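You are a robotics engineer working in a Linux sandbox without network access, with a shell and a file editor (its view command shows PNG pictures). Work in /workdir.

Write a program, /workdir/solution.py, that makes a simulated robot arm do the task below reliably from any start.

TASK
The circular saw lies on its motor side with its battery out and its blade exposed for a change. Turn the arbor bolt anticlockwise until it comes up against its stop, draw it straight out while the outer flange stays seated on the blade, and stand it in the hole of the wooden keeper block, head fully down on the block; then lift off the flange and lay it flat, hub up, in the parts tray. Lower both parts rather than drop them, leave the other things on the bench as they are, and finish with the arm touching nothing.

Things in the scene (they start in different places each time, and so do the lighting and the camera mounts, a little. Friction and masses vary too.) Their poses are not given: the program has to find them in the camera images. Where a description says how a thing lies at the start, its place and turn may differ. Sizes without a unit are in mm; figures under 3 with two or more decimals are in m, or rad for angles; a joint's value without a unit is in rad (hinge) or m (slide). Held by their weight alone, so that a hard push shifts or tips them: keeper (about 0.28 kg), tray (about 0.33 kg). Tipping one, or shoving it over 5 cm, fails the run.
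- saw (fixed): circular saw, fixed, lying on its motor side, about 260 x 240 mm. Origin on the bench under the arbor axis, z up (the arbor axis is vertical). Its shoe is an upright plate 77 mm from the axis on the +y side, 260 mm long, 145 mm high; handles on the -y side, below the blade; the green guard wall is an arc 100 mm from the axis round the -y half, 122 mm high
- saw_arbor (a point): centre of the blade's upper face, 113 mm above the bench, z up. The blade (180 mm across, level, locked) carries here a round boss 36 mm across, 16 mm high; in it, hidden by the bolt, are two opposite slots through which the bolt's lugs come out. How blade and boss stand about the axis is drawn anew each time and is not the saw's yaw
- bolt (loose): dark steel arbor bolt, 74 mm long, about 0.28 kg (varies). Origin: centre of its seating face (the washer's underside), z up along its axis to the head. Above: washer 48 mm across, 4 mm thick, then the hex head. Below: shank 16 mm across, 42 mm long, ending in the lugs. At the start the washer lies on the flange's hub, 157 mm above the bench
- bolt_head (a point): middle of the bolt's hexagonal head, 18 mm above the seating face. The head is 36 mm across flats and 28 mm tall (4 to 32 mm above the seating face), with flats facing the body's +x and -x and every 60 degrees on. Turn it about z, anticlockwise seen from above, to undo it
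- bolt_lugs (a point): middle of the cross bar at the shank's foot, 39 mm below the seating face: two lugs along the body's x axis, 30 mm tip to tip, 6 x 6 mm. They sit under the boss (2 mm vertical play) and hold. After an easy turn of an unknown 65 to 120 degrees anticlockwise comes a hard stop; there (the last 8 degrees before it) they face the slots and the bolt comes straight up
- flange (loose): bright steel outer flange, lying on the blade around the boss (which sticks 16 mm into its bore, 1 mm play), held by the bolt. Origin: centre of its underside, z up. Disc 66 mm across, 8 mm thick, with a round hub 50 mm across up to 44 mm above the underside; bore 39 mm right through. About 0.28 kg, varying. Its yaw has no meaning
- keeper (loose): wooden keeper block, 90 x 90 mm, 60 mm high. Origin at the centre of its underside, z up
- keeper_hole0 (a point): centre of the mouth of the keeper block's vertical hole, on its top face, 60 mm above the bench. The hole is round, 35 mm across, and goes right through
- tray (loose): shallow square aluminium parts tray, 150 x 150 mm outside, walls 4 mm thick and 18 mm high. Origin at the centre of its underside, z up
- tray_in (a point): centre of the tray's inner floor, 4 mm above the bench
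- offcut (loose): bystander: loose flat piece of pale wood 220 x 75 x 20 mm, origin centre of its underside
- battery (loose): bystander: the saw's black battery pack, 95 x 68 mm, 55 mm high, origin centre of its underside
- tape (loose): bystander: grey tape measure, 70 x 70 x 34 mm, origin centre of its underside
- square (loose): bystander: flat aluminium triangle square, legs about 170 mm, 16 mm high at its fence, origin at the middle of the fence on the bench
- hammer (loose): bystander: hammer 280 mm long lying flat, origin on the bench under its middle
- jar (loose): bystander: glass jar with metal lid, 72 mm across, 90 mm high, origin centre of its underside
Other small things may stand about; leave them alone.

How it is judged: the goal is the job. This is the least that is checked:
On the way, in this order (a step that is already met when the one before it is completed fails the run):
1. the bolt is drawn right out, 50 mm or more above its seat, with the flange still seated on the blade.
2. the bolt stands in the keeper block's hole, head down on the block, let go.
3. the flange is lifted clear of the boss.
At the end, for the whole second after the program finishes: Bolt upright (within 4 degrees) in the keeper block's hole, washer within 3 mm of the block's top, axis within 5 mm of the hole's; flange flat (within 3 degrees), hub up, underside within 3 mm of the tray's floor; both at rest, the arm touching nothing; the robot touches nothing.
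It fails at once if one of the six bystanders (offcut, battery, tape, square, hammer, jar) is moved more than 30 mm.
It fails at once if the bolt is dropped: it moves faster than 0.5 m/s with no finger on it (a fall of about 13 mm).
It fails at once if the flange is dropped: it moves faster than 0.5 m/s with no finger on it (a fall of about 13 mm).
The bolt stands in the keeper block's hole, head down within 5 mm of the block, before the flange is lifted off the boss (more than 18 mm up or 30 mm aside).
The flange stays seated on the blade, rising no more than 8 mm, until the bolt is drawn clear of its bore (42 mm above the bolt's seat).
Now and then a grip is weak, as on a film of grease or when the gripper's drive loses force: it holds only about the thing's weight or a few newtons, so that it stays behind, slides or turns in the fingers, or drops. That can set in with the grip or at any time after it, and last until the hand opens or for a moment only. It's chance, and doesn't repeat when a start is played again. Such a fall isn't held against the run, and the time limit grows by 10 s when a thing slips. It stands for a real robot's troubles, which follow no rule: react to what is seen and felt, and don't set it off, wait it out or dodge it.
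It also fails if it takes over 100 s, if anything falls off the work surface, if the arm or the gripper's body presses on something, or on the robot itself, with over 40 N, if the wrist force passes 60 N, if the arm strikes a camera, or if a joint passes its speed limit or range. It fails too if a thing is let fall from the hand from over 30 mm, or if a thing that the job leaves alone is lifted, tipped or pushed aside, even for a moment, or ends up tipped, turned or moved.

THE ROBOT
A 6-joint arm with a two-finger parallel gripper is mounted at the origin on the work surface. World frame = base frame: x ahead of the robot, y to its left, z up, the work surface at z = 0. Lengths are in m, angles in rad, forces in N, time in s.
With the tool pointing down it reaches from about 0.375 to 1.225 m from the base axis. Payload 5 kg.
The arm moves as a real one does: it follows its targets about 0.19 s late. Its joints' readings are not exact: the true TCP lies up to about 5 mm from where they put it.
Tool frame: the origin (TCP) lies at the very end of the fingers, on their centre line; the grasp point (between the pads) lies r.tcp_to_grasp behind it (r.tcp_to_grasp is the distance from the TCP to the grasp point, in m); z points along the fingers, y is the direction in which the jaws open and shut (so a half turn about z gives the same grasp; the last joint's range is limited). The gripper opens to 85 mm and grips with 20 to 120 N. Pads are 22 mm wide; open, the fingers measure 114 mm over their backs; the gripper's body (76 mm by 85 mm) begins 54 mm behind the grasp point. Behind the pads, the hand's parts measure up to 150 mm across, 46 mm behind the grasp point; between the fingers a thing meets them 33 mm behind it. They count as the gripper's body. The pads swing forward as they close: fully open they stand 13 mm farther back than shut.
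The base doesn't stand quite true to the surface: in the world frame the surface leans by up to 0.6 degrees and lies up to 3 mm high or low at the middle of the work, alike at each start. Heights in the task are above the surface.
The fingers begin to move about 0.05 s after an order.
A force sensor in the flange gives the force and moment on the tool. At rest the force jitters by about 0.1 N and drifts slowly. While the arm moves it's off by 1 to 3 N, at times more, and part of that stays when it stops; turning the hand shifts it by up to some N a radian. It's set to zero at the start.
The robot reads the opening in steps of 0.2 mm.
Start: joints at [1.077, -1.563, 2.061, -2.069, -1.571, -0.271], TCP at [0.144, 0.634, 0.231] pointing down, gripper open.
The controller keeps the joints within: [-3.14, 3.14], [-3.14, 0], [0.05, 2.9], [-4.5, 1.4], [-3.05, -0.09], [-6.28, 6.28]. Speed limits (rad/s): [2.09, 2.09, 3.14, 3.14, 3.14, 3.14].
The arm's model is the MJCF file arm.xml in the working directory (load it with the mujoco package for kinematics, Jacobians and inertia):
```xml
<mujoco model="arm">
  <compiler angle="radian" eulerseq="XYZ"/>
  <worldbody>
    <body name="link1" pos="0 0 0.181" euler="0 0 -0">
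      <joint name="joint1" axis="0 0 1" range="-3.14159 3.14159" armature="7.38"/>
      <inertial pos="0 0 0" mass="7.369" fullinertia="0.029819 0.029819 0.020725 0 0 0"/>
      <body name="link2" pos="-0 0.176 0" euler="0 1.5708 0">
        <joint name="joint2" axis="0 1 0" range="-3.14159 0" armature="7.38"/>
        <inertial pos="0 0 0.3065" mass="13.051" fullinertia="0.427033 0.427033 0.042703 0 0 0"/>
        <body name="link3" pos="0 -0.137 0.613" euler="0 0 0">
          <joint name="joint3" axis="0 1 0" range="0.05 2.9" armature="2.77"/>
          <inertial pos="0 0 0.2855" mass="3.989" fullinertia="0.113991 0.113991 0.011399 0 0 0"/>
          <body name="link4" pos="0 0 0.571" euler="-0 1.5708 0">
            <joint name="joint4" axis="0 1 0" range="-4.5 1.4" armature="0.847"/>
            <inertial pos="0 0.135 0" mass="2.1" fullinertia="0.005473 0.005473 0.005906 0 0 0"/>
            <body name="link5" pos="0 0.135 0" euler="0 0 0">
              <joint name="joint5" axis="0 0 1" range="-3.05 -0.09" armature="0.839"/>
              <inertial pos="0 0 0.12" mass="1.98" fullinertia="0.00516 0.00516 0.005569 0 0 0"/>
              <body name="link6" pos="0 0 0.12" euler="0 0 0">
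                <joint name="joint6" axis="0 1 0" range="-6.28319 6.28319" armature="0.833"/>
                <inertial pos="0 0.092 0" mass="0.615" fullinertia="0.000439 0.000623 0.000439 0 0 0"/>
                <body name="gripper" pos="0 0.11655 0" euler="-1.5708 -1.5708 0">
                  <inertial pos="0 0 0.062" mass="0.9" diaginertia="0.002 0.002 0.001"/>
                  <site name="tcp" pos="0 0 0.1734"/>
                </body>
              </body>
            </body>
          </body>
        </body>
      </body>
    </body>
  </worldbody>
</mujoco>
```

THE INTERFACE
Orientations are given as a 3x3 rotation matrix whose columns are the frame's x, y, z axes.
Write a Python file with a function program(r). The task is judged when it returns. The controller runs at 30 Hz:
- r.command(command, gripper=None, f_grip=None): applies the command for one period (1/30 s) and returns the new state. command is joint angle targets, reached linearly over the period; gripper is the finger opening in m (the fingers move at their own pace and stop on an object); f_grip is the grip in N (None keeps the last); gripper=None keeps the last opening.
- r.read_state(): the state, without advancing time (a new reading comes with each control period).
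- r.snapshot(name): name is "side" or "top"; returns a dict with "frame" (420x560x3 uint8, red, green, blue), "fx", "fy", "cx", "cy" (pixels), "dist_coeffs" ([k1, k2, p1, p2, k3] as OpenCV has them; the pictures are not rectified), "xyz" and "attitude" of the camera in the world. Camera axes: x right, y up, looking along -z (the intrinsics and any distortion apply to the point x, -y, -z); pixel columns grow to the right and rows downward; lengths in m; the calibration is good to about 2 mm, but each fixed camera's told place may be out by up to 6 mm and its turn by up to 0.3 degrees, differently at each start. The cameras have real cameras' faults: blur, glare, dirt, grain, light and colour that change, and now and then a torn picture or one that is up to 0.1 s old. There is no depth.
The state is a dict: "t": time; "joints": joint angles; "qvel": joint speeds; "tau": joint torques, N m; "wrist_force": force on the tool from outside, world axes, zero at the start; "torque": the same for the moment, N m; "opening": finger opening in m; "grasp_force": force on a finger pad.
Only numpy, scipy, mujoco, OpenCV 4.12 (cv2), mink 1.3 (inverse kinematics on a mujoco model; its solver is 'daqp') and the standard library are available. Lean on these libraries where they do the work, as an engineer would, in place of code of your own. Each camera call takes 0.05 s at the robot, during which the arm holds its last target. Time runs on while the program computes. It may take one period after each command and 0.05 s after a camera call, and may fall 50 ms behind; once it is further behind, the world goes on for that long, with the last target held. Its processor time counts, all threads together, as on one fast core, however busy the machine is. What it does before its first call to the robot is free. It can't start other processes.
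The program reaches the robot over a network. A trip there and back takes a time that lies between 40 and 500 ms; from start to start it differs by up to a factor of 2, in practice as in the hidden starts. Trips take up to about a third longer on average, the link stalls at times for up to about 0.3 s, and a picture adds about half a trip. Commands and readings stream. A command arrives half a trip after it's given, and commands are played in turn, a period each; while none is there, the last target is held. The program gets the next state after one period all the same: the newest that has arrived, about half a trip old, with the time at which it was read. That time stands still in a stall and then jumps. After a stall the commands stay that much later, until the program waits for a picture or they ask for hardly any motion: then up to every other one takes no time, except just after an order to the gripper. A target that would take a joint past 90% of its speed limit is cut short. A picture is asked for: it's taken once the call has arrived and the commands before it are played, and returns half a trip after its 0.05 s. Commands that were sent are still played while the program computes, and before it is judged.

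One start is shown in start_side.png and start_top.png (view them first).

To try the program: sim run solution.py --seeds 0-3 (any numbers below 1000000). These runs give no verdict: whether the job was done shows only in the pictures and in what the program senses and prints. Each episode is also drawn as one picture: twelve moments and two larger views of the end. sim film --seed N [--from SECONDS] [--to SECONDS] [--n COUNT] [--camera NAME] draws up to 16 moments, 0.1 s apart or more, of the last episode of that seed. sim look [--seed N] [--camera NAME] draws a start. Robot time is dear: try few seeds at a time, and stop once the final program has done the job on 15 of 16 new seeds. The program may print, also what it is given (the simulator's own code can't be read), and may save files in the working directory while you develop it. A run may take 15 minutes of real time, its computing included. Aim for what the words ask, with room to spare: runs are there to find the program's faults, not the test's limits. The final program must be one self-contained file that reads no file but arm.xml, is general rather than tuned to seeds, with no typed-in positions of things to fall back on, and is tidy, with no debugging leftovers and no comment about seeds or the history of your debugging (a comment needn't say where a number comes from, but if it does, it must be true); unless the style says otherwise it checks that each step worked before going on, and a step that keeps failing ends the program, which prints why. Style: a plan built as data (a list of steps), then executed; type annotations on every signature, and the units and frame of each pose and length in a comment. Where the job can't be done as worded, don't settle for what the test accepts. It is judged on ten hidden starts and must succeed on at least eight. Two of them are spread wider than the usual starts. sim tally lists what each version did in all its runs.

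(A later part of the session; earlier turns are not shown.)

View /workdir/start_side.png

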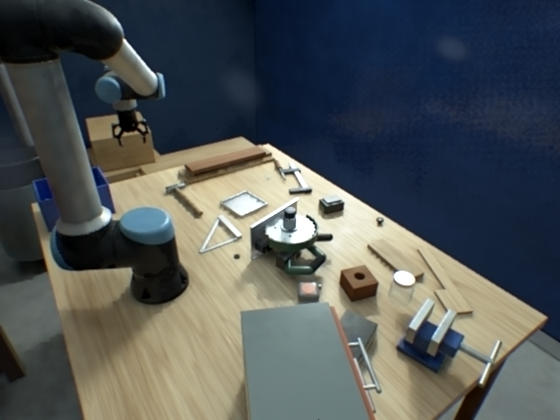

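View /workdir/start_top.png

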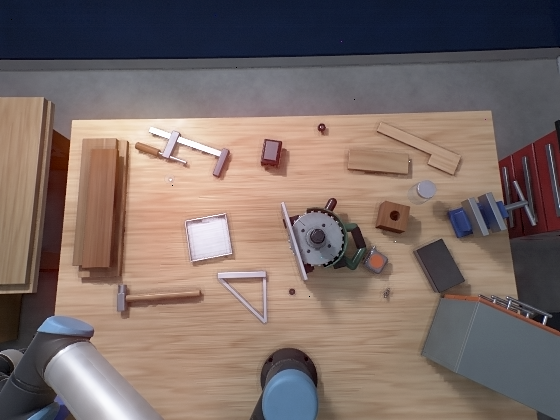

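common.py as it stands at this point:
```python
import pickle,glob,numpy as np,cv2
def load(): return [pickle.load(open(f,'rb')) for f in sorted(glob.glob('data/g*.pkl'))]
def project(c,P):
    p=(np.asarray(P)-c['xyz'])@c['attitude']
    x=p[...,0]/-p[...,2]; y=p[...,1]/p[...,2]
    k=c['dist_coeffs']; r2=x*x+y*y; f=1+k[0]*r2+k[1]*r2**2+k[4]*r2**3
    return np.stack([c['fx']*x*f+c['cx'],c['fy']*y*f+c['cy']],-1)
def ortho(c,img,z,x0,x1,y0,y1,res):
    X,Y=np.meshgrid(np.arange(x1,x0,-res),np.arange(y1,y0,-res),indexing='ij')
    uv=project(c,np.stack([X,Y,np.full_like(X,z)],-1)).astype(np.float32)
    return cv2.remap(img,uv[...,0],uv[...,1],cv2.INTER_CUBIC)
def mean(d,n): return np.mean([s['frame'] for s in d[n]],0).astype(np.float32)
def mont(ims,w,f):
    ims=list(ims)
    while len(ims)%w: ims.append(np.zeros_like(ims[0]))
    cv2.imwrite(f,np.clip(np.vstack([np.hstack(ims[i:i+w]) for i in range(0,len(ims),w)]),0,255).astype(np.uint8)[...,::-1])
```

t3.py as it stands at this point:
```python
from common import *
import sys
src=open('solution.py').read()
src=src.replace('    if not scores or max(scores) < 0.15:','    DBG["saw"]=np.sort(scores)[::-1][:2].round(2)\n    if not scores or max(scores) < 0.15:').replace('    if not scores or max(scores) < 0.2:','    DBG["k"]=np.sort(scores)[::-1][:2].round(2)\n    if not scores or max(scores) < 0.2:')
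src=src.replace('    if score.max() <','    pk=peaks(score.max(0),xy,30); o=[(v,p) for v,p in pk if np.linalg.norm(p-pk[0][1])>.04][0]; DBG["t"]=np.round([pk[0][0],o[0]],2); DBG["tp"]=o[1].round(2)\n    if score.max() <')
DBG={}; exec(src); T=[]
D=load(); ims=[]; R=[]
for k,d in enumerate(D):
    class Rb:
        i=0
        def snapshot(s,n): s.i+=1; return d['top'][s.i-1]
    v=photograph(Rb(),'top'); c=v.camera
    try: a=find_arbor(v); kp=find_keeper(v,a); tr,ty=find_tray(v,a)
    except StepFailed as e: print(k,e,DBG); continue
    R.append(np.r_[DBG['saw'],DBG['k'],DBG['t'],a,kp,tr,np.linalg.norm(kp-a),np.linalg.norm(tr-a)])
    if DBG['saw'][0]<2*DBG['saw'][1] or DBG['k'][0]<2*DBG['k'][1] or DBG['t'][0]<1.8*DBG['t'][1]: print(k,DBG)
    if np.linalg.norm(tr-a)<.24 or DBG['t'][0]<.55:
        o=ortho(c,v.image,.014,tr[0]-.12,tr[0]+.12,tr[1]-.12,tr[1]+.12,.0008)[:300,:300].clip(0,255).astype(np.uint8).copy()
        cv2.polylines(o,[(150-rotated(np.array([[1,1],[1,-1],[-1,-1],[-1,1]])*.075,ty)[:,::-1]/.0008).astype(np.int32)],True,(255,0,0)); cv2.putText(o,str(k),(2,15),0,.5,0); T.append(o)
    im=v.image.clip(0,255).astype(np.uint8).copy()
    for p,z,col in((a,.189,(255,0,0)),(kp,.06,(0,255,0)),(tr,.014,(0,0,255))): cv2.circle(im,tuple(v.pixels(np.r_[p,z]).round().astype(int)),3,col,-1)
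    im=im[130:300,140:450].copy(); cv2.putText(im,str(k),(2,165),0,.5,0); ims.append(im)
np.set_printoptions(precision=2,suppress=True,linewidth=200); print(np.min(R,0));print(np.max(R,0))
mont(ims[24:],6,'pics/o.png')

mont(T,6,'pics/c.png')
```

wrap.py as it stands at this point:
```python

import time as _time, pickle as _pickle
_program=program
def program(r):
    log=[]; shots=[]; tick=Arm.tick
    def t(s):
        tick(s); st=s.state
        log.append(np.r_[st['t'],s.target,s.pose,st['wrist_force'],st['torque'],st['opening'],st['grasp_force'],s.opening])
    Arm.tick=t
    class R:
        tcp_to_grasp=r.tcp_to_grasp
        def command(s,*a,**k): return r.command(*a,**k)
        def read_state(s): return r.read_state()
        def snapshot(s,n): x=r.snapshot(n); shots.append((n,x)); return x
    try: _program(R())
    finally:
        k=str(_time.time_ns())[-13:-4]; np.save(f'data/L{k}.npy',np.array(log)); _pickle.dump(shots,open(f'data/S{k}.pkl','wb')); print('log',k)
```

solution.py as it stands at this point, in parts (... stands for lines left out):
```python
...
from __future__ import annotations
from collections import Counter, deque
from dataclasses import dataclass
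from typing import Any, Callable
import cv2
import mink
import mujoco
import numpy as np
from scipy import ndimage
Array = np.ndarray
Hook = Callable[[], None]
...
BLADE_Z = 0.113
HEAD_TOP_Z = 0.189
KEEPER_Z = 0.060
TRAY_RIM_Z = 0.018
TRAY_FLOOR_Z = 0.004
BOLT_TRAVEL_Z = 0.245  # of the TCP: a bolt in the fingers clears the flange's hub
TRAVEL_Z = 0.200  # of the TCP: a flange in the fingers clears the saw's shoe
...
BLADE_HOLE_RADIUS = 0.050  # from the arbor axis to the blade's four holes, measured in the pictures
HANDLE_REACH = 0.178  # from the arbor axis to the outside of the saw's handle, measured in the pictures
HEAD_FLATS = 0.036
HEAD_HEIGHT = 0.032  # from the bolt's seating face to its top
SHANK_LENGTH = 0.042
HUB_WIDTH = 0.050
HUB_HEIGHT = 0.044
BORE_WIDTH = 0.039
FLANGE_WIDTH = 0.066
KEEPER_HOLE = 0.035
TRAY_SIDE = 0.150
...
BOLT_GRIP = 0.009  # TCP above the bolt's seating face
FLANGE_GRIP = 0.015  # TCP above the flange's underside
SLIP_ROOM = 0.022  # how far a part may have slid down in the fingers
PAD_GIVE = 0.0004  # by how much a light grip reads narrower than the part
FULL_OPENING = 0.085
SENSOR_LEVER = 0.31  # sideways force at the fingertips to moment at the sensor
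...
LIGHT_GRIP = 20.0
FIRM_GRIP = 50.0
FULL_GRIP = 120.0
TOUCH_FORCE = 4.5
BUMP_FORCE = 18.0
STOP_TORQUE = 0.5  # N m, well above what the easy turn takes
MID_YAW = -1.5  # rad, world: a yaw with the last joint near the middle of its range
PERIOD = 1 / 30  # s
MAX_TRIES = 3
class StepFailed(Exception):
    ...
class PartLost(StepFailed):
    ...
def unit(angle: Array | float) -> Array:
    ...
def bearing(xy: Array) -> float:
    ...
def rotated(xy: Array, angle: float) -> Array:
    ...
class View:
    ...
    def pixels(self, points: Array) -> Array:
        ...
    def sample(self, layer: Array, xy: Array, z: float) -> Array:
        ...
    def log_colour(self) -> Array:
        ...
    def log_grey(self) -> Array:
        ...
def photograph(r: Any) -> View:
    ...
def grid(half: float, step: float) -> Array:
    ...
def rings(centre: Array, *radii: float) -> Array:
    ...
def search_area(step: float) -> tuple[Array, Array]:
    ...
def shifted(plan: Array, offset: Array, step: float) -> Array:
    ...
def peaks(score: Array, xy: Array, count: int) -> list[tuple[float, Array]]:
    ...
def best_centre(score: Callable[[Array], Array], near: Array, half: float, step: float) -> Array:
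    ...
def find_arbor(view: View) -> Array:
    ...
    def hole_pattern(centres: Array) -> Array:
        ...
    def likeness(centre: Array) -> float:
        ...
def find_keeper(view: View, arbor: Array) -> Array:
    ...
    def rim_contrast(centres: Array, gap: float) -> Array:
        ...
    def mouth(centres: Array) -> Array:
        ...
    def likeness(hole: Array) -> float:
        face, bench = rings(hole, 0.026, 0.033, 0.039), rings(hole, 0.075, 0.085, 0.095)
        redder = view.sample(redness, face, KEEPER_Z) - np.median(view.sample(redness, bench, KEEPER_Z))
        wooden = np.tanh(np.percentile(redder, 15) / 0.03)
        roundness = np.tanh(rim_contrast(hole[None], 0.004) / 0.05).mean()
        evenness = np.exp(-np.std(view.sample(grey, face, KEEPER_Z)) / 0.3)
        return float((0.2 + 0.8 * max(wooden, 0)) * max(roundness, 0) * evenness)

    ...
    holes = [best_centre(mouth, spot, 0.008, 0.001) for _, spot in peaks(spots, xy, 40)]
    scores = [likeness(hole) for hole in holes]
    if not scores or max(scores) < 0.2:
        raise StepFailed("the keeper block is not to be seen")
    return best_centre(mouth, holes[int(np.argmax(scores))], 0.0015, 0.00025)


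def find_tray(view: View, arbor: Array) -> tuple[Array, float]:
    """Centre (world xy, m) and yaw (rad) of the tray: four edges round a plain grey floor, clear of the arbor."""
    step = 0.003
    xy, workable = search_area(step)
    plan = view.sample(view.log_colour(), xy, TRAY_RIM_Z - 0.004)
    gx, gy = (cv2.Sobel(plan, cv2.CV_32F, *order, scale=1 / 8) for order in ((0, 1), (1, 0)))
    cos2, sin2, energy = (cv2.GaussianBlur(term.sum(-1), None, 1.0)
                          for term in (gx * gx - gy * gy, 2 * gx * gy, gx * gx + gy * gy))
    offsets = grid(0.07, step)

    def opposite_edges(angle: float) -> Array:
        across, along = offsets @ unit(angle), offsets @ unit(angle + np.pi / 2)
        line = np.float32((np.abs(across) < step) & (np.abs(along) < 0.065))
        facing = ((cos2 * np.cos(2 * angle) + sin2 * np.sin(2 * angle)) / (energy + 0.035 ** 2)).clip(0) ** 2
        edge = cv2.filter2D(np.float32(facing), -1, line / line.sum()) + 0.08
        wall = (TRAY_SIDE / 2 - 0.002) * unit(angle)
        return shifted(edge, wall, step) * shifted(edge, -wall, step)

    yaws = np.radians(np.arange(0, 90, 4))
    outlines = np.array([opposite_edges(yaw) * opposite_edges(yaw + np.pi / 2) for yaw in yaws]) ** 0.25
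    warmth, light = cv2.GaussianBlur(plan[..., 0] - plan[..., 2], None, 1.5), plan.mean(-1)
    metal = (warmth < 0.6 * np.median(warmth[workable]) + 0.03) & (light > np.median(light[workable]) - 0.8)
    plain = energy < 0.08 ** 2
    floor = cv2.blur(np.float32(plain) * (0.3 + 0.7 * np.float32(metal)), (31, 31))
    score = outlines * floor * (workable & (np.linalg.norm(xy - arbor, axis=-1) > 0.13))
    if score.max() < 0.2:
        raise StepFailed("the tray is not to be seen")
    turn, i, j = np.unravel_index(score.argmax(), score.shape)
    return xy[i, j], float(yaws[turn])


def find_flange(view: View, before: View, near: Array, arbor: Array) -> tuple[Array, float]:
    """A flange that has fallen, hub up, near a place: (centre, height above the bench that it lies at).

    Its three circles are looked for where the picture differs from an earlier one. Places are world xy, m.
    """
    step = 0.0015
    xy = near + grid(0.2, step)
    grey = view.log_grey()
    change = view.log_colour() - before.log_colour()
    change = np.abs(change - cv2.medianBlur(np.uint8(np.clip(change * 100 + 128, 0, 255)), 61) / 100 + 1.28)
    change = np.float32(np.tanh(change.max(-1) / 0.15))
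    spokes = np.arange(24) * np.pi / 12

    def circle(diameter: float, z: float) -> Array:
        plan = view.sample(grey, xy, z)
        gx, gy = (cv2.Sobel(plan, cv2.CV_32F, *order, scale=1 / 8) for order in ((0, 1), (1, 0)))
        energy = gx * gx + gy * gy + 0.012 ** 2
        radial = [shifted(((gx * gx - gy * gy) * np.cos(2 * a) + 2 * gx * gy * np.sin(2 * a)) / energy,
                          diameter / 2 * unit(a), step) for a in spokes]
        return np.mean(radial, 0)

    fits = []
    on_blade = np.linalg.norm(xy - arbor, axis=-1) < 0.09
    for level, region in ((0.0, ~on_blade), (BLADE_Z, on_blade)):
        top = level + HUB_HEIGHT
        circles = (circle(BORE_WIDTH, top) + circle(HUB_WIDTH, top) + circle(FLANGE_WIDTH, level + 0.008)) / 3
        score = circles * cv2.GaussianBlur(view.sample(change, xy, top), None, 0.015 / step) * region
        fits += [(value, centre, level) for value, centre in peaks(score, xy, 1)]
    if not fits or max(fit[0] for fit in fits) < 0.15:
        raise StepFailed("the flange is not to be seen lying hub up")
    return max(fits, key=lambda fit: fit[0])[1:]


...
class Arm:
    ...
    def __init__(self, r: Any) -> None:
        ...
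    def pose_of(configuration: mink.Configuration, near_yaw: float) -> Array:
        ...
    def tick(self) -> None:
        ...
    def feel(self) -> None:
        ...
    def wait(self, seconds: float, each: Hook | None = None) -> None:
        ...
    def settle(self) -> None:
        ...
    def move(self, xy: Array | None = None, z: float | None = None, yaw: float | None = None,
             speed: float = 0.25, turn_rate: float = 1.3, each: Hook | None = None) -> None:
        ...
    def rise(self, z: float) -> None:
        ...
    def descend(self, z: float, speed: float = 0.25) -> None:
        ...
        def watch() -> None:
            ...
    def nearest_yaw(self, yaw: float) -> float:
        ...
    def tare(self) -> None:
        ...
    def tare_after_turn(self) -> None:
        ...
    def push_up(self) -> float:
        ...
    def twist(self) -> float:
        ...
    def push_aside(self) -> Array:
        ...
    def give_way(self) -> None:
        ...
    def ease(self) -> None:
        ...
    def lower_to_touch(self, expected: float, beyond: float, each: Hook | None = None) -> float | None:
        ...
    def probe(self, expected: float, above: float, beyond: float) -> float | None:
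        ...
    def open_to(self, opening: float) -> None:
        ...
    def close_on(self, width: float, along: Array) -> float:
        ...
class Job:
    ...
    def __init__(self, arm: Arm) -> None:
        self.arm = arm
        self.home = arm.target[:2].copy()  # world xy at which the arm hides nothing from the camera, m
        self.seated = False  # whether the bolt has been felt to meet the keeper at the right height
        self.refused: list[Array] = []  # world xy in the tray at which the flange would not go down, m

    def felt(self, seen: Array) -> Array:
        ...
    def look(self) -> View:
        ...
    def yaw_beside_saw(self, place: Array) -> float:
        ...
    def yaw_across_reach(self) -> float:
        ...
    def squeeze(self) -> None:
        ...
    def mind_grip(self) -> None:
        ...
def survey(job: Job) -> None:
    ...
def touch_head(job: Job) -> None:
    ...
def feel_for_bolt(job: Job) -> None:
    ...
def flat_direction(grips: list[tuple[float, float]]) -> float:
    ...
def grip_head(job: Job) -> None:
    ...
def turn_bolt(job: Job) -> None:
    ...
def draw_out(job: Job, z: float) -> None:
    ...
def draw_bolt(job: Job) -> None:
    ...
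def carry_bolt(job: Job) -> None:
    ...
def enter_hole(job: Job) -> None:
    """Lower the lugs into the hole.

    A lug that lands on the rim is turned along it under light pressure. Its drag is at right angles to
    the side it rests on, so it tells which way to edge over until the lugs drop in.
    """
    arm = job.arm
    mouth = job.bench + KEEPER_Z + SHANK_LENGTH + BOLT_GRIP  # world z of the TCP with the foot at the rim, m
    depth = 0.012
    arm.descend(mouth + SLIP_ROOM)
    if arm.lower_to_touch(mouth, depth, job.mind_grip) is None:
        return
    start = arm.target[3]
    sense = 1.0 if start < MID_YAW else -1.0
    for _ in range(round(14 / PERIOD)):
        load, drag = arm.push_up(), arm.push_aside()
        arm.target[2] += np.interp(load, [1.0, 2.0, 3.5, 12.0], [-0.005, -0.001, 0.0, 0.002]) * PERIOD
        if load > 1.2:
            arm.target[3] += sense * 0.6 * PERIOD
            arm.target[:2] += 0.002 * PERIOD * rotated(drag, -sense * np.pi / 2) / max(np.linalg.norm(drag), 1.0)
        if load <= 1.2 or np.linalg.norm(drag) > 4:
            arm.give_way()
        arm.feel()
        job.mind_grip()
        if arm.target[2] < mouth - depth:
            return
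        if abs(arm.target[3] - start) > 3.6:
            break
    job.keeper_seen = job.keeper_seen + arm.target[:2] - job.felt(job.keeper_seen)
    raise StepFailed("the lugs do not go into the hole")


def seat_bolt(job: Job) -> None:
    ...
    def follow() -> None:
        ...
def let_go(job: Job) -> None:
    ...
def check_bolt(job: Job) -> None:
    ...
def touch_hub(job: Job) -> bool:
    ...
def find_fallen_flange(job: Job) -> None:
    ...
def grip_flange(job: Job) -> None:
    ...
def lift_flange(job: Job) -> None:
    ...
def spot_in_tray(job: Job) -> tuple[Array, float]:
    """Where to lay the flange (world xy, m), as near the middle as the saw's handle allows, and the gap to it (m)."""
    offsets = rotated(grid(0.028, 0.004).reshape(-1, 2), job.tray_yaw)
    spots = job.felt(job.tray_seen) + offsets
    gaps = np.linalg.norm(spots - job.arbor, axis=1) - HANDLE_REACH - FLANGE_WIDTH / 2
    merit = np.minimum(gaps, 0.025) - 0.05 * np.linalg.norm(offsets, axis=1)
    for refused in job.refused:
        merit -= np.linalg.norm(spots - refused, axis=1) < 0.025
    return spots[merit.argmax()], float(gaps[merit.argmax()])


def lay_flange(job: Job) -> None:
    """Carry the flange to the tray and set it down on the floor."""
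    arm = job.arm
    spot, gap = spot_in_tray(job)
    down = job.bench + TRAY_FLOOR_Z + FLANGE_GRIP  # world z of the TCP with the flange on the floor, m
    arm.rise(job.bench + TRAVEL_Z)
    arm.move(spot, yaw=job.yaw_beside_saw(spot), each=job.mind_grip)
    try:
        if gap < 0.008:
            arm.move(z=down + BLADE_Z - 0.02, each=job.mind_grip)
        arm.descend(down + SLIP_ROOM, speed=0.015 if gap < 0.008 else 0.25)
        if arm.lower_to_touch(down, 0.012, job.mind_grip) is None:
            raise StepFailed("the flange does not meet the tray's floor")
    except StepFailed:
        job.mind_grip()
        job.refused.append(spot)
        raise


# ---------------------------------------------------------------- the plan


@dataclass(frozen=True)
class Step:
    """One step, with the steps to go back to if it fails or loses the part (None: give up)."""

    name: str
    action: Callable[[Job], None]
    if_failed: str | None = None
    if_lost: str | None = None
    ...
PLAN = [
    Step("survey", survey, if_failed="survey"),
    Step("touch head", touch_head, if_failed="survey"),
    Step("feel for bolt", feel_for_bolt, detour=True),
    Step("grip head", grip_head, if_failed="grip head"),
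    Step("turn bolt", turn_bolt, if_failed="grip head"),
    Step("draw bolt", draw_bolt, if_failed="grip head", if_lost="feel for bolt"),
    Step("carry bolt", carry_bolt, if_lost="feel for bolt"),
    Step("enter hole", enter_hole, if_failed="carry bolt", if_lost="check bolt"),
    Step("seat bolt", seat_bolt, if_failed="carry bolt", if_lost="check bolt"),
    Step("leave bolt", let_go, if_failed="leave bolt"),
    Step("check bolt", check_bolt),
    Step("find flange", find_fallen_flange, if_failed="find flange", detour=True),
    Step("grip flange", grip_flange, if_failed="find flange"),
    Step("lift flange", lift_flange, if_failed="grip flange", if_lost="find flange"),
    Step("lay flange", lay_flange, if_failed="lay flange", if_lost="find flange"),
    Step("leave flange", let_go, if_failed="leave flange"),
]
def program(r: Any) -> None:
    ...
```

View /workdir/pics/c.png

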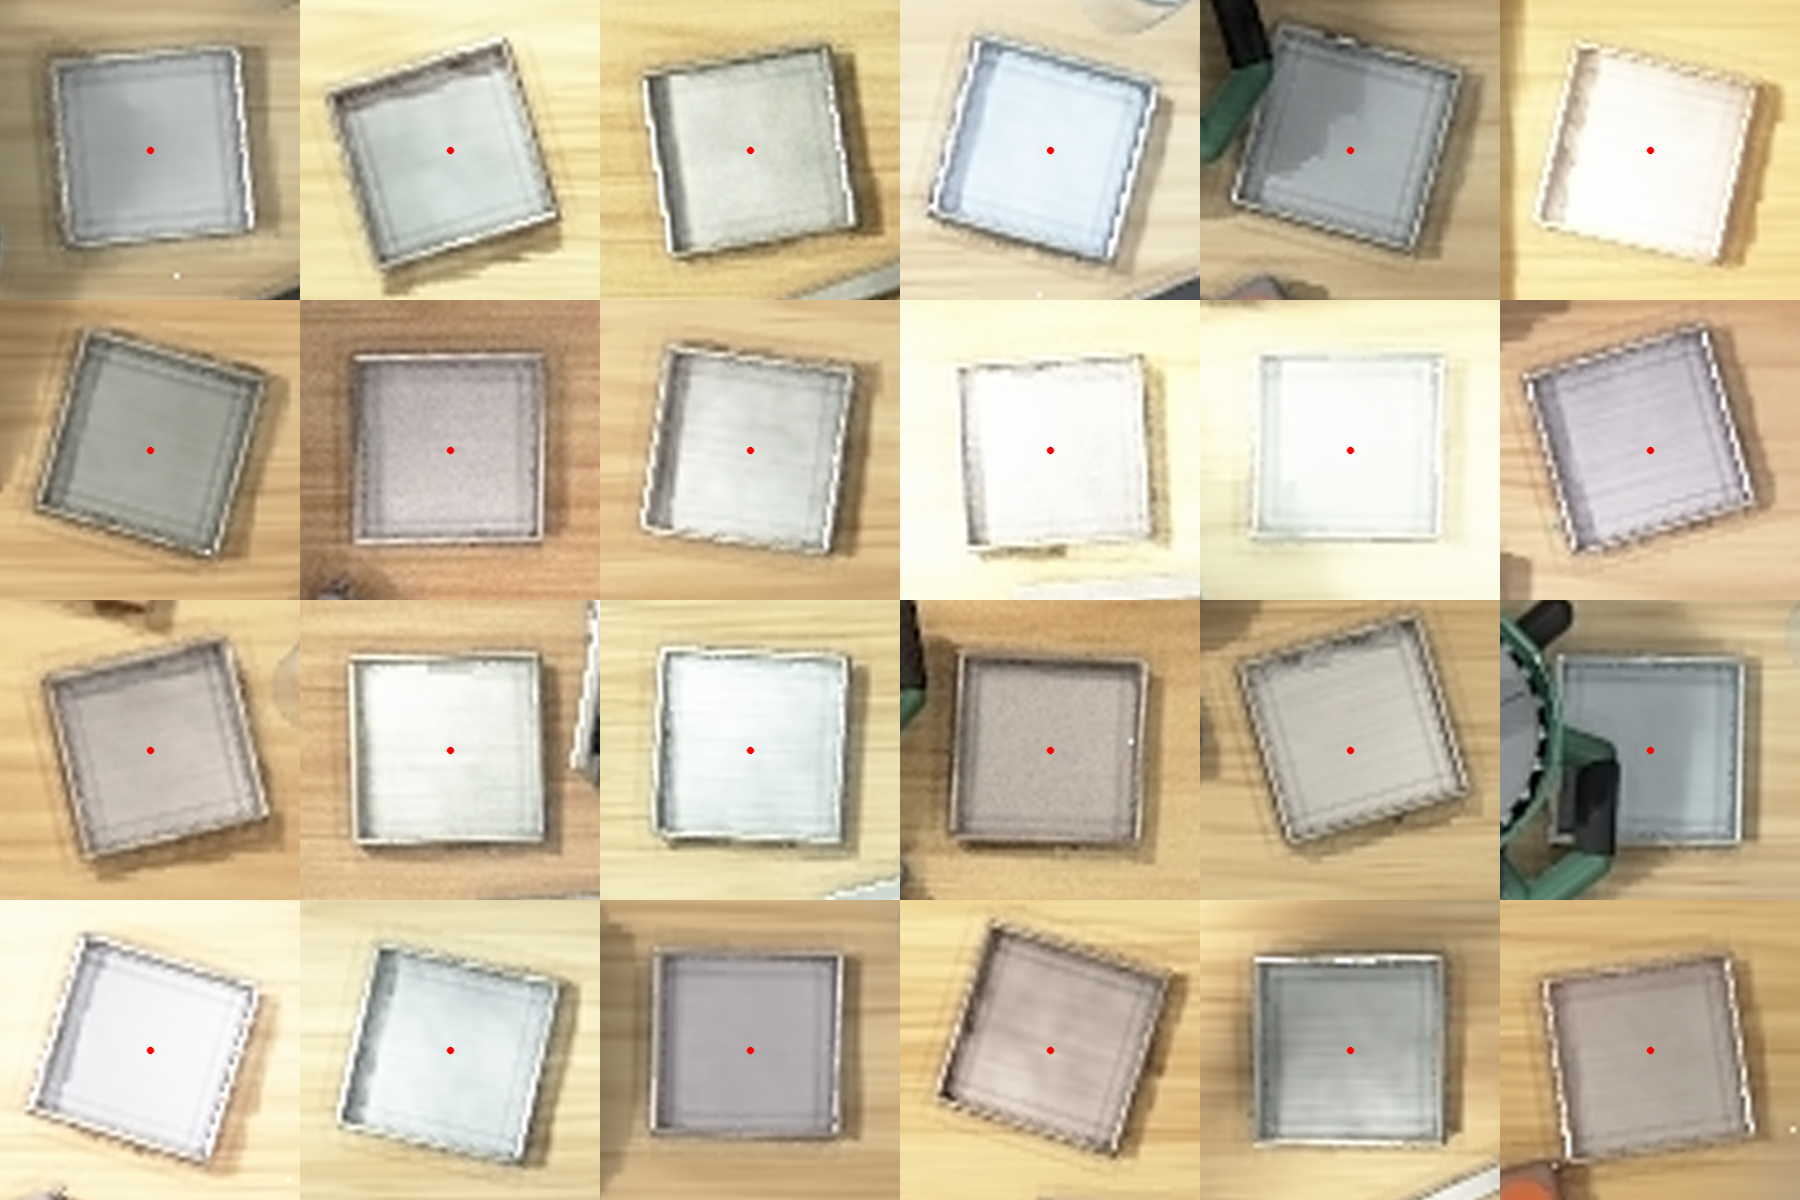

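```bash
cd /workdir; sed -i "s/photograph(Rb(),'top')/photograph(Rb())/" t3.py; python t3.py
```

View /workdir/pics/c.png

```text
7 {'saw': array([0.78, 0.22]), 'k': array([0.81, 0.44]), 't': array([0.87, 0.4 ]), 'tp': array([0.27, 0.72])}
11 {'saw': array([0.66, 0.13]), 'k': array([0.88, 0.26]), 't': array([0.66, 0.39]), 'tp': array([0.28, 0.72])}
12 {'saw': array([0.68, 0.18]), 'k': array([0.87, 0.44]), 't': array([0.86, 0.29]), 'tp': array([0.75, 0.5 ])}
17 {'saw': array([0.71, 0.22]), 'k': array([0.9 , 0.18]), 't': array([0.62, 0.36]), 'tp': array([0.26, 0.73])}
19 {'saw': array([0.8 , 0.19]), 'k': array([0.86, 0.29]), 't': array([0.71, 0.4 ]), 'tp': array([0.27, 0.71])}
28 {'saw': array([0.72, 0.23]), 'k': array([0.84, 0.21]), 't': array([0.77, 0.48]), 'tp': array([ 0.17, -0.56])}
30 {'saw': array([0.65, 0.17]), 'k': array([0.82, 0.53]), 't': array([0.88, 0.32]), 'tp': array([0.3 , 0.75])}
33 {'saw': array([0.7, 0.2]), 'k': array([0.81, 0.17]), 't': array([0.55, 0.49]), 'tp': array([ 0.17, -0.57])}
35 {'saw': array([0.7 , 0.15]), 'k': array([0.91, 0.22]), 't': array([0.71, 0.47]), 'tp': array([ 0.16, -0.57])}
36 {'saw': array([0.79, 0.26]), 'k': array([0.85, 0.24]), 't': array([0.68, 0.43]), 'tp': array([ 0.16, -0.57])}
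41 {'saw': array([0.39, 0.13]), 'k': array([0.9 , 0.32]), 't': array([0.56, 0.32]), 'tp': array([ 0.36, -0.54])}
42 {'saw': array([0.53, 0.2 ]), 'k': array([0.88, 0.48]), 't': array([0.75, 0.36]), 'tp': array([0.28, 0.72])}
44 {'saw': array([0.65, 0.23]), 'k': array([0.84, 0.34]), 't': array([0.76, 0.49]), 'tp': array([ 0.16, -0.56])}
51 {'saw': array([0.69, 0.15]), 'k': array([0.45, 0.28]), 't': array([0.76, 0.32]), 'tp': array([ 0.53, -0.67])}
60 {'saw': array([0.73, 0.1 ]), 'k': array([0.84, 0.44]), 't': array([0.8 , 0.29]), 'tp': array([0.27, 0.75])}
61 {'saw': array([0.73, 0.21]), 'k': array([0.88, 0.19]), 't': array([0.57, 0.5 ]), 'tp': array([ 0.17, -0.56])}
78 {'saw': array([0.68, 0.2 ]), 'k': array([0.31, 0.21]), 't': array([0.74, 0.31]), 'tp': array([ 0.18, -0.56])}
84 {'saw': array([0.57, 0.22]), 'k': array([0.74, 0.39]), 't': array([0.76, 0.37]), 'tp': array([0.27, 0.72])}
87 {'saw': array([0.7 , 0.21]), 'k': array([0.87, 0.22]), 't': array([0.58, 0.36]), 'tp': array([0.28, 0.72])}
89 {'saw': array([0.63, 0.16]), 'k': array([0.9 , 0.46]), 't': array([0.92, 0.29]), 'tp': array([ 0.17, -0.56])}
90 {'saw': array([0.56, 0.14]), 'k': array([0.86, 0.35]), 't': array([0.77, 0.47]), 'tp': array([ 0.36, -0.56])}
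92 {'saw': array([0.73, 0.16]), 'k': array([0.85, 0.48]), 't': array([0.33, 0.31]), 'tp': array([0.29, 0.54])}
[ 0.39  0.09  0.31  0.12  0.33  0.24  0.42 -0.15  0.36 -0.44  0.35 -0.54  0.19  0.19]
[0.86 0.34 0.92 0.53 1.   0.5  0.67 0.14 0.62 0.42 0.63 0.43 0.58 0.52]
```

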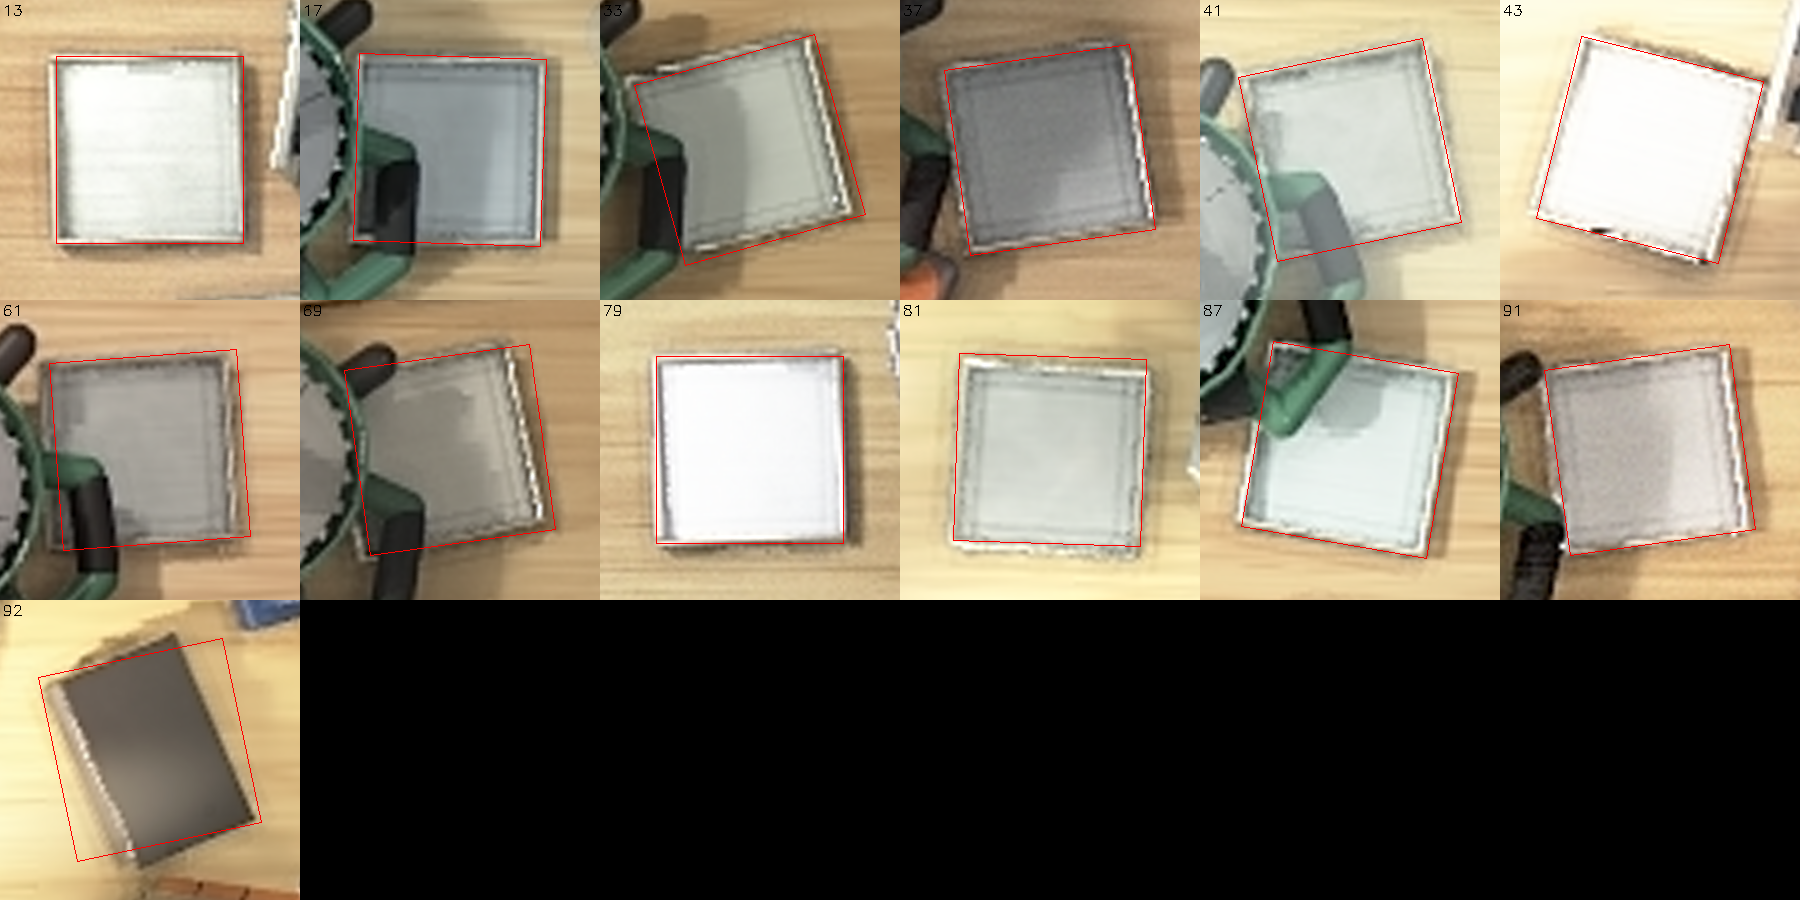

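```bash
cd /workdir; python - <<'E'
s=open('solution.py').read()
def cut(s,a,b,new=''):
    i=s.index(a); j=s.index(b,i); return s[:i]+new+s[j:]
s=cut(s,'def find_tray','def find_flange','''def find_tray(view: View, arbor: Array) -> tuple[Array, float]:
    """Centre (world xy, m) and yaw (rad) of the tray: four edges round a plain grey floor.

    The saw, at arbor (world xy, m), may hide a part of it, so what lies within the handle's reach counts little.
    """
    step, z = 0.003, TRAY_RIM_Z / 2
    xy, workable = search_area(step)
    colour = view.log_colour()
    warmth = colour[..., 0] - colour[..., 2]
    plan = view.sample(colour, xy, z)
    gx, gy = (cv2.Sobel(plan, cv2.CV_32F, *order, scale=1 / 8) for order in ((0, 1), (1, 0)))
    cos2, sin2, energy = (cv2.GaussianBlur(term.sum(-1), None, 1.0)
                          for term in (gx * gx - gy * gy, 2 * gx * gy, gx * gx + gy * gy))
    offsets = grid(0.09, step)

    def visible(points: Array) -> Array:
        return np.float32(np.linalg.norm(points - arbor, axis=-1) > HANDLE_REACH + 0.01)

    in_view = visible(xy)

    def average(values: Array, window: Array, if_hidden: float) -> Array:
        kernel = np.float32(window / window.sum())
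        return cv2.filter2D(np.float32(values * in_view + if_hidden * (1 - in_view)), -1, kernel)

    def opposite_edges(angle: float) -> Array:
        across, along = offsets @ unit(angle), offsets @ unit(angle + np.pi / 2)
        facing = ((cos2 * np.cos(2 * angle) + sin2 * np.sin(2 * angle)) / (energy + 0.035 ** 2)).clip(0) ** 2
        edge = average(facing, (np.abs(across) < step) & (np.abs(along) < 0.065), 0.4) + 0.05
        wall = (TRAY_SIDE / 2 - 0.002) * unit(angle)
        return shifted(edge, wall, step) * shifted(edge, -wall, step)

    yaws = np.radians(np.arange(0, 90, 3))
    outlines = np.array([opposite_edges(yaw) * opposite_edges(yaw + np.pi / 2) for yaw in yaws]) ** 0.25
    warm, light = cv2.GaussianBlur(view.sample(warmth, xy, z), None, 1.5), plan.mean(-1)
    metal = (warm < 0.6 * np.median(warm[workable]) + 0.03) & (light > np.median(light[workable]) - 0.8)
    radius = np.linalg.norm(offsets, axis=-1)
    floor = average((energy < 0.08 ** 2) * (0.2 + 0.8 * metal), radius < 0.055, 0.8)
    clear = (np.linalg.norm(xy - arbor, axis=-1) > 0.15) & workable
    score = outlines * floor * clear
    if score.max() < 0.25:
        raise StepFailed("the tray is not to be seen")
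    turn, i, j = np.unravel_index(score.argmax(), score.shape)
    normals = np.repeat(unit(yaws[turn] + np.arange(4) * np.pi / 2), 15, 0)
    rim = normals * TRAY_SIDE / 2 + rotated(normals, np.pi / 2) * np.tile(np.linspace(-0.06, 0.06, 15), 4)[:, None]

    def wood_to_metal(centres: Array) -> Array:
        outer, inner = (view.sample(warmth, centres[:, None] + rim + gap * normals, z) for gap in (0.005, -0.005))
        contrast = (outer - inner).clip(-0.4, 0.4) * visible(xy[i, j] + rim)
        return contrast.mean(1) - np.linalg.norm(centres - xy[i, j], axis=1)

    return best_centre(wood_to_metal, xy[i, j], 0.015, 0.001), float(yaws[turn])


''')
s=s.replace("        return float((0.2 + 0.8 * max(wooden, 0)) * max(roundness, 0) * evenness)","        return float((0.2 + 0.8 * max(wooden, 0)) * max(roundness, 0) * evenness)")
open('solution.py','w').write(s)
E
python t3.py; python - <<'E'
import sys; sys.path.insert(0,'/workdir')
from common import *
src=open('solution.py').read().replace("        return float((0.2 +","        C.append((round(float((0.2 + 0.8 * max(wooden, 0)) * max(roundness, 0) * evenness),2),hole.round(2),np.round([wooden,roundness,evenness,np.median(redder),np.percentile(redder,15)],2)))\n        return float((0.2 +")
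exec(src); D=load()
for k in (78,51,30,42,92,7,10,41,47):
    C=[]; v=View(np.median([s['frame'] for s in D[k]['top']],0).astype(np.float32),D[k]['top'][0]); find_keeper(v,find_arbor(v)); C.sort(key=lambda c:-c[0]); print(k,*C[:2])
E
```

View /workdir/pics/c.png

```text
7 {'saw': array([0.78, 0.22]), 'k': array([0.81, 0.44]), 't': array([0.83, 0.34]), 'tp': array([0.27, 0.72])}
12 {'saw': array([0.68, 0.18]), 'k': array([0.87, 0.44]), 't': array([0.83, 0.34]), 'tp': array([0.74, 0.12])}
17 {'saw': array([0.71, 0.22]), 'k': array([0.9 , 0.18]), 't': array([0.63, 0.4 ]), 'tp': array([ 0.56, -0.29])}
30 {'saw': array([0.65, 0.17]), 'k': array([0.82, 0.53]), 't': array([0.84, 0.39]), 'tp': array([0.43, 0.2 ])}
31 {'saw': array([0.8 , 0.15]), 'k': array([0.87, 0.29]), 't': array([0.68, 0.39]), 'tp': array([0.46, 0.13])}
33 {'saw': array([0.7, 0.2]), 'k': array([0.81, 0.17]), 't': array([0.55, 0.39]), 'tp': array([ 0.51, -0.24])}
35 {'saw': array([0.7 , 0.15]), 'k': array([0.91, 0.22]), 't': array([0.69, 0.44]), 'tp': array([ 0.16, -0.57])}
37 {'saw': array([0.7 , 0.19]), 'k': array([0.88, 0.17]), 't': array([0.59, 0.34]), 'tp': array([ 0.45, -0.11])}
41 {'saw': array([0.39, 0.13]), 'k': array([0.9 , 0.32]), 't': array([0.58, 0.35]), 'tp': array([0.54, 0.14])}
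42 {'saw': array([0.53, 0.2 ]), 'k': array([0.88, 0.48]), 't': array([0.7 , 0.37]), 'tp': array([0.78, 0.03])}
43 {'saw': array([0.7 , 0.14]), 'k': array([0.88, 0.42]), 't': array([0.63, 0.36]), 'tp': array([0.4, 0.2])}
44 {'saw': array([0.65, 0.23]), 'k': array([0.84, 0.34]), 't': array([0.72, 0.46]), 'tp': array([ 0.16, -0.57])}
51 {'saw': array([0.69, 0.15]), 'k': array([0.45, 0.28]), 't': array([0.73, 0.36]), 'tp': array([ 0.59, -0.2 ])}
60 {'saw': array([0.73, 0.1 ]), 'k': array([0.84, 0.44]), 't': array([0.76, 0.32]), 'tp': array([ 0.48, -0.18])}
61 {'saw': array([0.73, 0.21]), 'k': array([0.88, 0.19]), 't': array([0.6 , 0.43]), 'tp': array([ 0.17, -0.56])}
74 {'saw': array([0.62, 0.21]), 'k': array([0.88, 0.43]), 't': array([0.72, 0.4 ]), 'tp': array([ 0.36, -0.57])}
78 {'saw': array([0.68, 0.2 ]), 'k': array([0.31, 0.21]), 't': array([0.7 , 0.34]), 'tp': array([ 0.47, -0.13])}
81 {'saw': array([0.76, 0.22]), 'k': array([0.85, 0.29]), 't': array([0.6 , 0.39]), 'tp': array([0.72, 0.04])}
84 {'saw': array([0.57, 0.22]), 'k': array([0.74, 0.39]), 't': array([0.72, 0.32]), 'tp': array([0.27, 0.72])}
89 {'saw': array([0.63, 0.16]), 'k': array([0.9 , 0.46]), 't': array([0.89, 0.31]), 'tp': array([ 0.71, -0.19])}
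90 {'saw': array([0.56, 0.14]), 'k': array([0.86, 0.35]), 't': array([0.74, 0.45]), 'tp': array([ 0.36, -0.56])}
91 {'saw': array([0.73, 0.21]), 'k': array([0.84, 0.33]), 't': array([0.64, 0.42]), 'tp': array([ 0.52, -0.27])}
92 {'saw': array([0.73, 0.16]), 'k': array([0.85, 0.48]), 't': array([0.44, 0.3 ]), 'tp': array([ 0.36, -0.54])}
[ 0.39  0.09  0.31  0.12  0.44  0.27  0.42 -0.15  0.36 -0.44  0.36 -0.41  0.19  0.18]
[0.86 0.34 0.92 0.53 0.95 0.46 0.67 0.14 0.62 0.42 0.64 0.44 0.58 0.52]
78 (0.32, array([0.48, 0.22]), array([0.25, 1.  , 0.81, 0.04, 0.01], dtype=float32)) (0.2, array([0.81, 0.52]), array([0.35, 0.67, 0.63, 0.02, 0.01], dtype=float32))
51 (0.45, array([0.6 , 0.19]), array([0.36, 1.  , 0.92, 0.03, 0.01], dtype=float32)) (0.26, array([0.79, 0.51]), array([0.37, 0.82, 0.64, 0.03, 0.01], dtype=float32))
30 (0.82, array([0.42, 0.37]), array([1.  , 1.  , 0.82, 0.24, 0.19], dtype=float32)) (0.53, array([0.41, 0.31]), array([1.  , 0.83, 0.64, 0.17, 0.13], dtype=float32))
42 (0.88, array([ 0.51, -0.29]), array([1.  , 1.  , 0.88, 0.22, 0.2 ], dtype=float32)) (0.47, array([ 0.6 , -0.58]), array([0.67, 0.79, 0.82, 0.06, 0.02], dtype=float32))
92 (0.85, array([0.36, 0.42]), array([1.  , 1.  , 0.85, 0.26, 0.23], dtype=float32)) (0.48, array([0.38, 0.36]), array([1.  , 0.72, 0.66, 0.2 , 0.13], dtype=float32))
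7 (0.8, array([0.42, 0.28]), array([1.  , 1.  , 0.8 , 0.16, 0.14], dtype=float32)) (0.45, array([0.29, 0.42]), array([0.72, 0.89, 0.65, 0.06, 0.03], dtype=float32))
10 (0.93, array([0.58, 0.23]), array([0.99, 1.  , 0.94, 0.09, 0.08], dtype=float32)) (0.25, array([0.54, 0.19]), array([0.92, 0.41, 0.65, 0.08, 0.05], dtype=float32))
41 (0.9, array([0.57, 0.24]), array([0.98, 1.  , 0.92, 0.08, 0.07], dtype=float32)) (0.32, array([ 0.23, -0.71]), array([0.98, 0.59, 0.56, 0.15, 0.07], dtype=float32))
47 (0.83, array([ 0.57, -0.31]), array([0.89, 0.98, 0.92, 0.05, 0.04], dtype=float32)) (0.25, array([0.75, 0.36]), array([0.69, 0.62, 0.54, 0.05, 0.03], dtype=float32))
```

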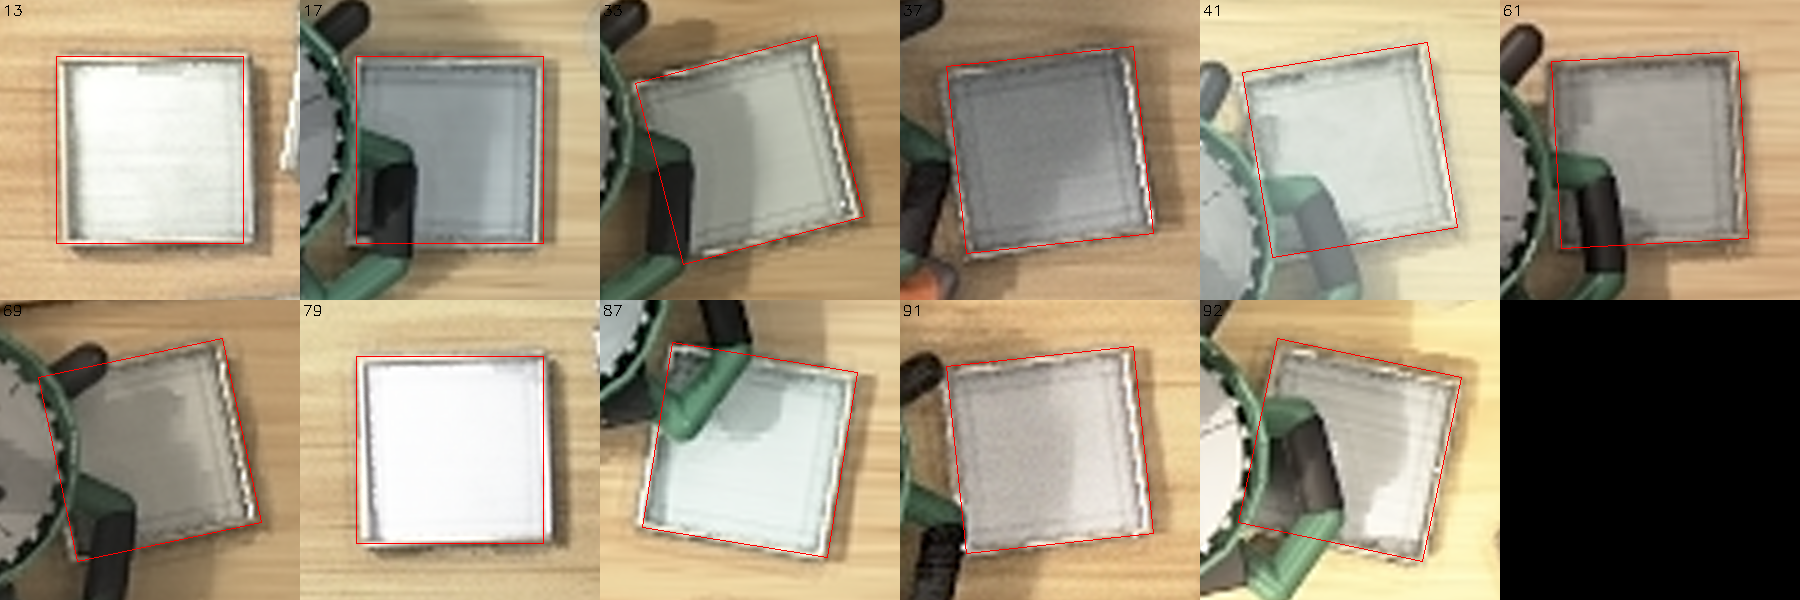

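```bash
cd /workdir; python - <<'E'
s=open('solution.py').read()
s=s.replace("(0.2 + 0.8 * max(wooden, 0)) * max(roundness, 0) * evenness","(0.4 + 0.6 * max(wooden, 0)) * max(roundness, 0) ** 3 * evenness")
i=s.index('def lay_flange'); j=s.index('# ---------------------------------------------------------------- the plan')
s=s[:i]+'''def lay_flange(job: Job) -> None:
    """Carry the flange to the tray and set it down on the floor."""
    arm = job.arm
    spot, gap = spot_in_tray(job)
    inward = job.felt(job.tray_seen) - spot
    down = job.bench + TRAY_FLOOR_Z + FLANGE_GRIP  # world z of the TCP with the flange on the floor, m
    arm.rise(job.bench + TRAVEL_Z)
    arm.move(spot, yaw=job.yaw_beside_saw(spot), each=job.mind_grip)
    job.tried.append(spot)
    if gap < 0.008:  # it passes close by the handle
        arm.move(z=down + BLADE_Z - 0.02, each=job.mind_grip)
        arm.descend(down + SLIP_ROOM, speed=0.015)
    else:
        arm.descend(down + SLIP_ROOM)
    height = arm.lower_to_touch(down, 0.012, job.mind_grip)
    if height is not None and height > down + 0.008 and np.linalg.norm(inward) > 0.015:
        arm.move(z=height + 0.003)  # either it rests on the tray's wall or it has slid down in the fingers
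        arm.move(spot + 0.3 * inward)
        arm.tare()
        height = arm.lower_to_touch(down, 0.012, job.mind_grip)
    if height is None:
        raise StepFailed("the flange does not meet the tray's floor")


'''+s[j:]
s=s.replace("self.refused: list[Array] = []  # world xy in the tray at which the flange would not go down, m","self.tried: list[Array] = []  # world xy in the tray at which laying the flange has been tried, m")
s=s.replace("""    for refused in job.refused:
        merit -= np.linalg.norm(spots - refused, axis=1) < 0.025""","""    for tried in job.tried:
        merit -= np.linalg.norm(spots - tried, axis=1) < 0.025""")
s=s.replace("""    job.keeper_seen = job.keeper_seen + arm.target[:2] - job.felt(job.keeper_seen)
""","""    job.keeper_seen = job.arbor_seen + arm.target[:2] - job.arbor  # the next try starts from here
""")
open('solution.py','w').write(s)
E
python t3.py | tail -2; python - <<'E'
import subprocess,re
from common import *
D=load()
for k in (92,69,61,33,41,87,78,51):
    ref=cv2.resize(D[k]['top'][0]['frame'].mean(-1),(140,105))[30:75,35:115]; best=[]
    for seed in range(100+(k-24)//4*4,104+(k-24)//4*4):
        p=re.search(r'/\S+png',subprocess.run(['sim','look','--seed',str(seed),'--camera','top'],capture_output=True,text=True).stdout)[0]
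        im=cv2.resize(cv2.imread(p).mean(-1),(140,105))[30:75,35:115]; best.append((round(np.corrcoef(im.ravel(),ref.ravel())[0,1],2),seed))
    print(k,max(best))
E
cat > wrap.py <<'E'

import time as _time, pickle as _pickle
_program=program
def program(r):
    log=[]; shots=[]; tick=Arm.tick; jobs=[]; init=Job.__init__; ltt=Arm.lower_to_touch; notes=[]
    def t(s):
        tick(s); st=s.state
        log.append(np.r_[st['t'],s.target,s.pose,st['wrist_force'],st['torque'],st['opening'],st['grasp_force'],s.opening])
    def i(s,a): init(s,a); jobs.append(s)
    def l(s,e,*a):
        h=ltt(s,e,*a); notes.append(f"{s.state['t']:.0f}s:"+('-' if h is None else f'{(h-e)*1e3:+.1f}')); return h
    Arm.tick=t; Job.__init__=i; Arm.lower_to_touch=l
    class R:
        def command(s,*a,**k): return r.command(*a,**k)
        def read_state(s): return r.read_state()
        def snapshot(s,n): x=r.snapshot(n); shots.append((n,x)); return x
    try:
        _program(R()); j=jobs[0]; print('end',round(j.arm.state['t'],1),'touches',*notes,'gap',round(spot_in_tray.__call__(j)[1]*1e3), 'd',np.linalg.norm(j.tray_seen-j.arbor_seen).round(3)); j.look()
    finally:
        k=str(_time.time_ns())[-13:-4]; np.save(f'data/L{k}.npy',np.array(log)); _pickle.dump(shots,open(f'data/S{k}.pkl','wb')); print('log',k)
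E
```

```text
[ 0.39  0.09  0.43  0.17  0.44  0.27  0.42 -0.15  0.36 -0.44  0.36 -0.41  0.19  0.18]
[0.86 0.34 0.93 0.38 0.95 0.46 0.67 0.14 0.62 0.42 0.64 0.44 0.58 0.52]
92 (np.float64(1.0), 168)
69 (np.float64(1.0), 145)
61 (np.float64(1.0), 137)
33 (np.float64(1.0), 108)
41 (np.float64(1.0), 116)
87 (np.float64(0.91), 163)
78 (np.float64(0.97), 153)
51 (np.float64(1.0), 127)
```

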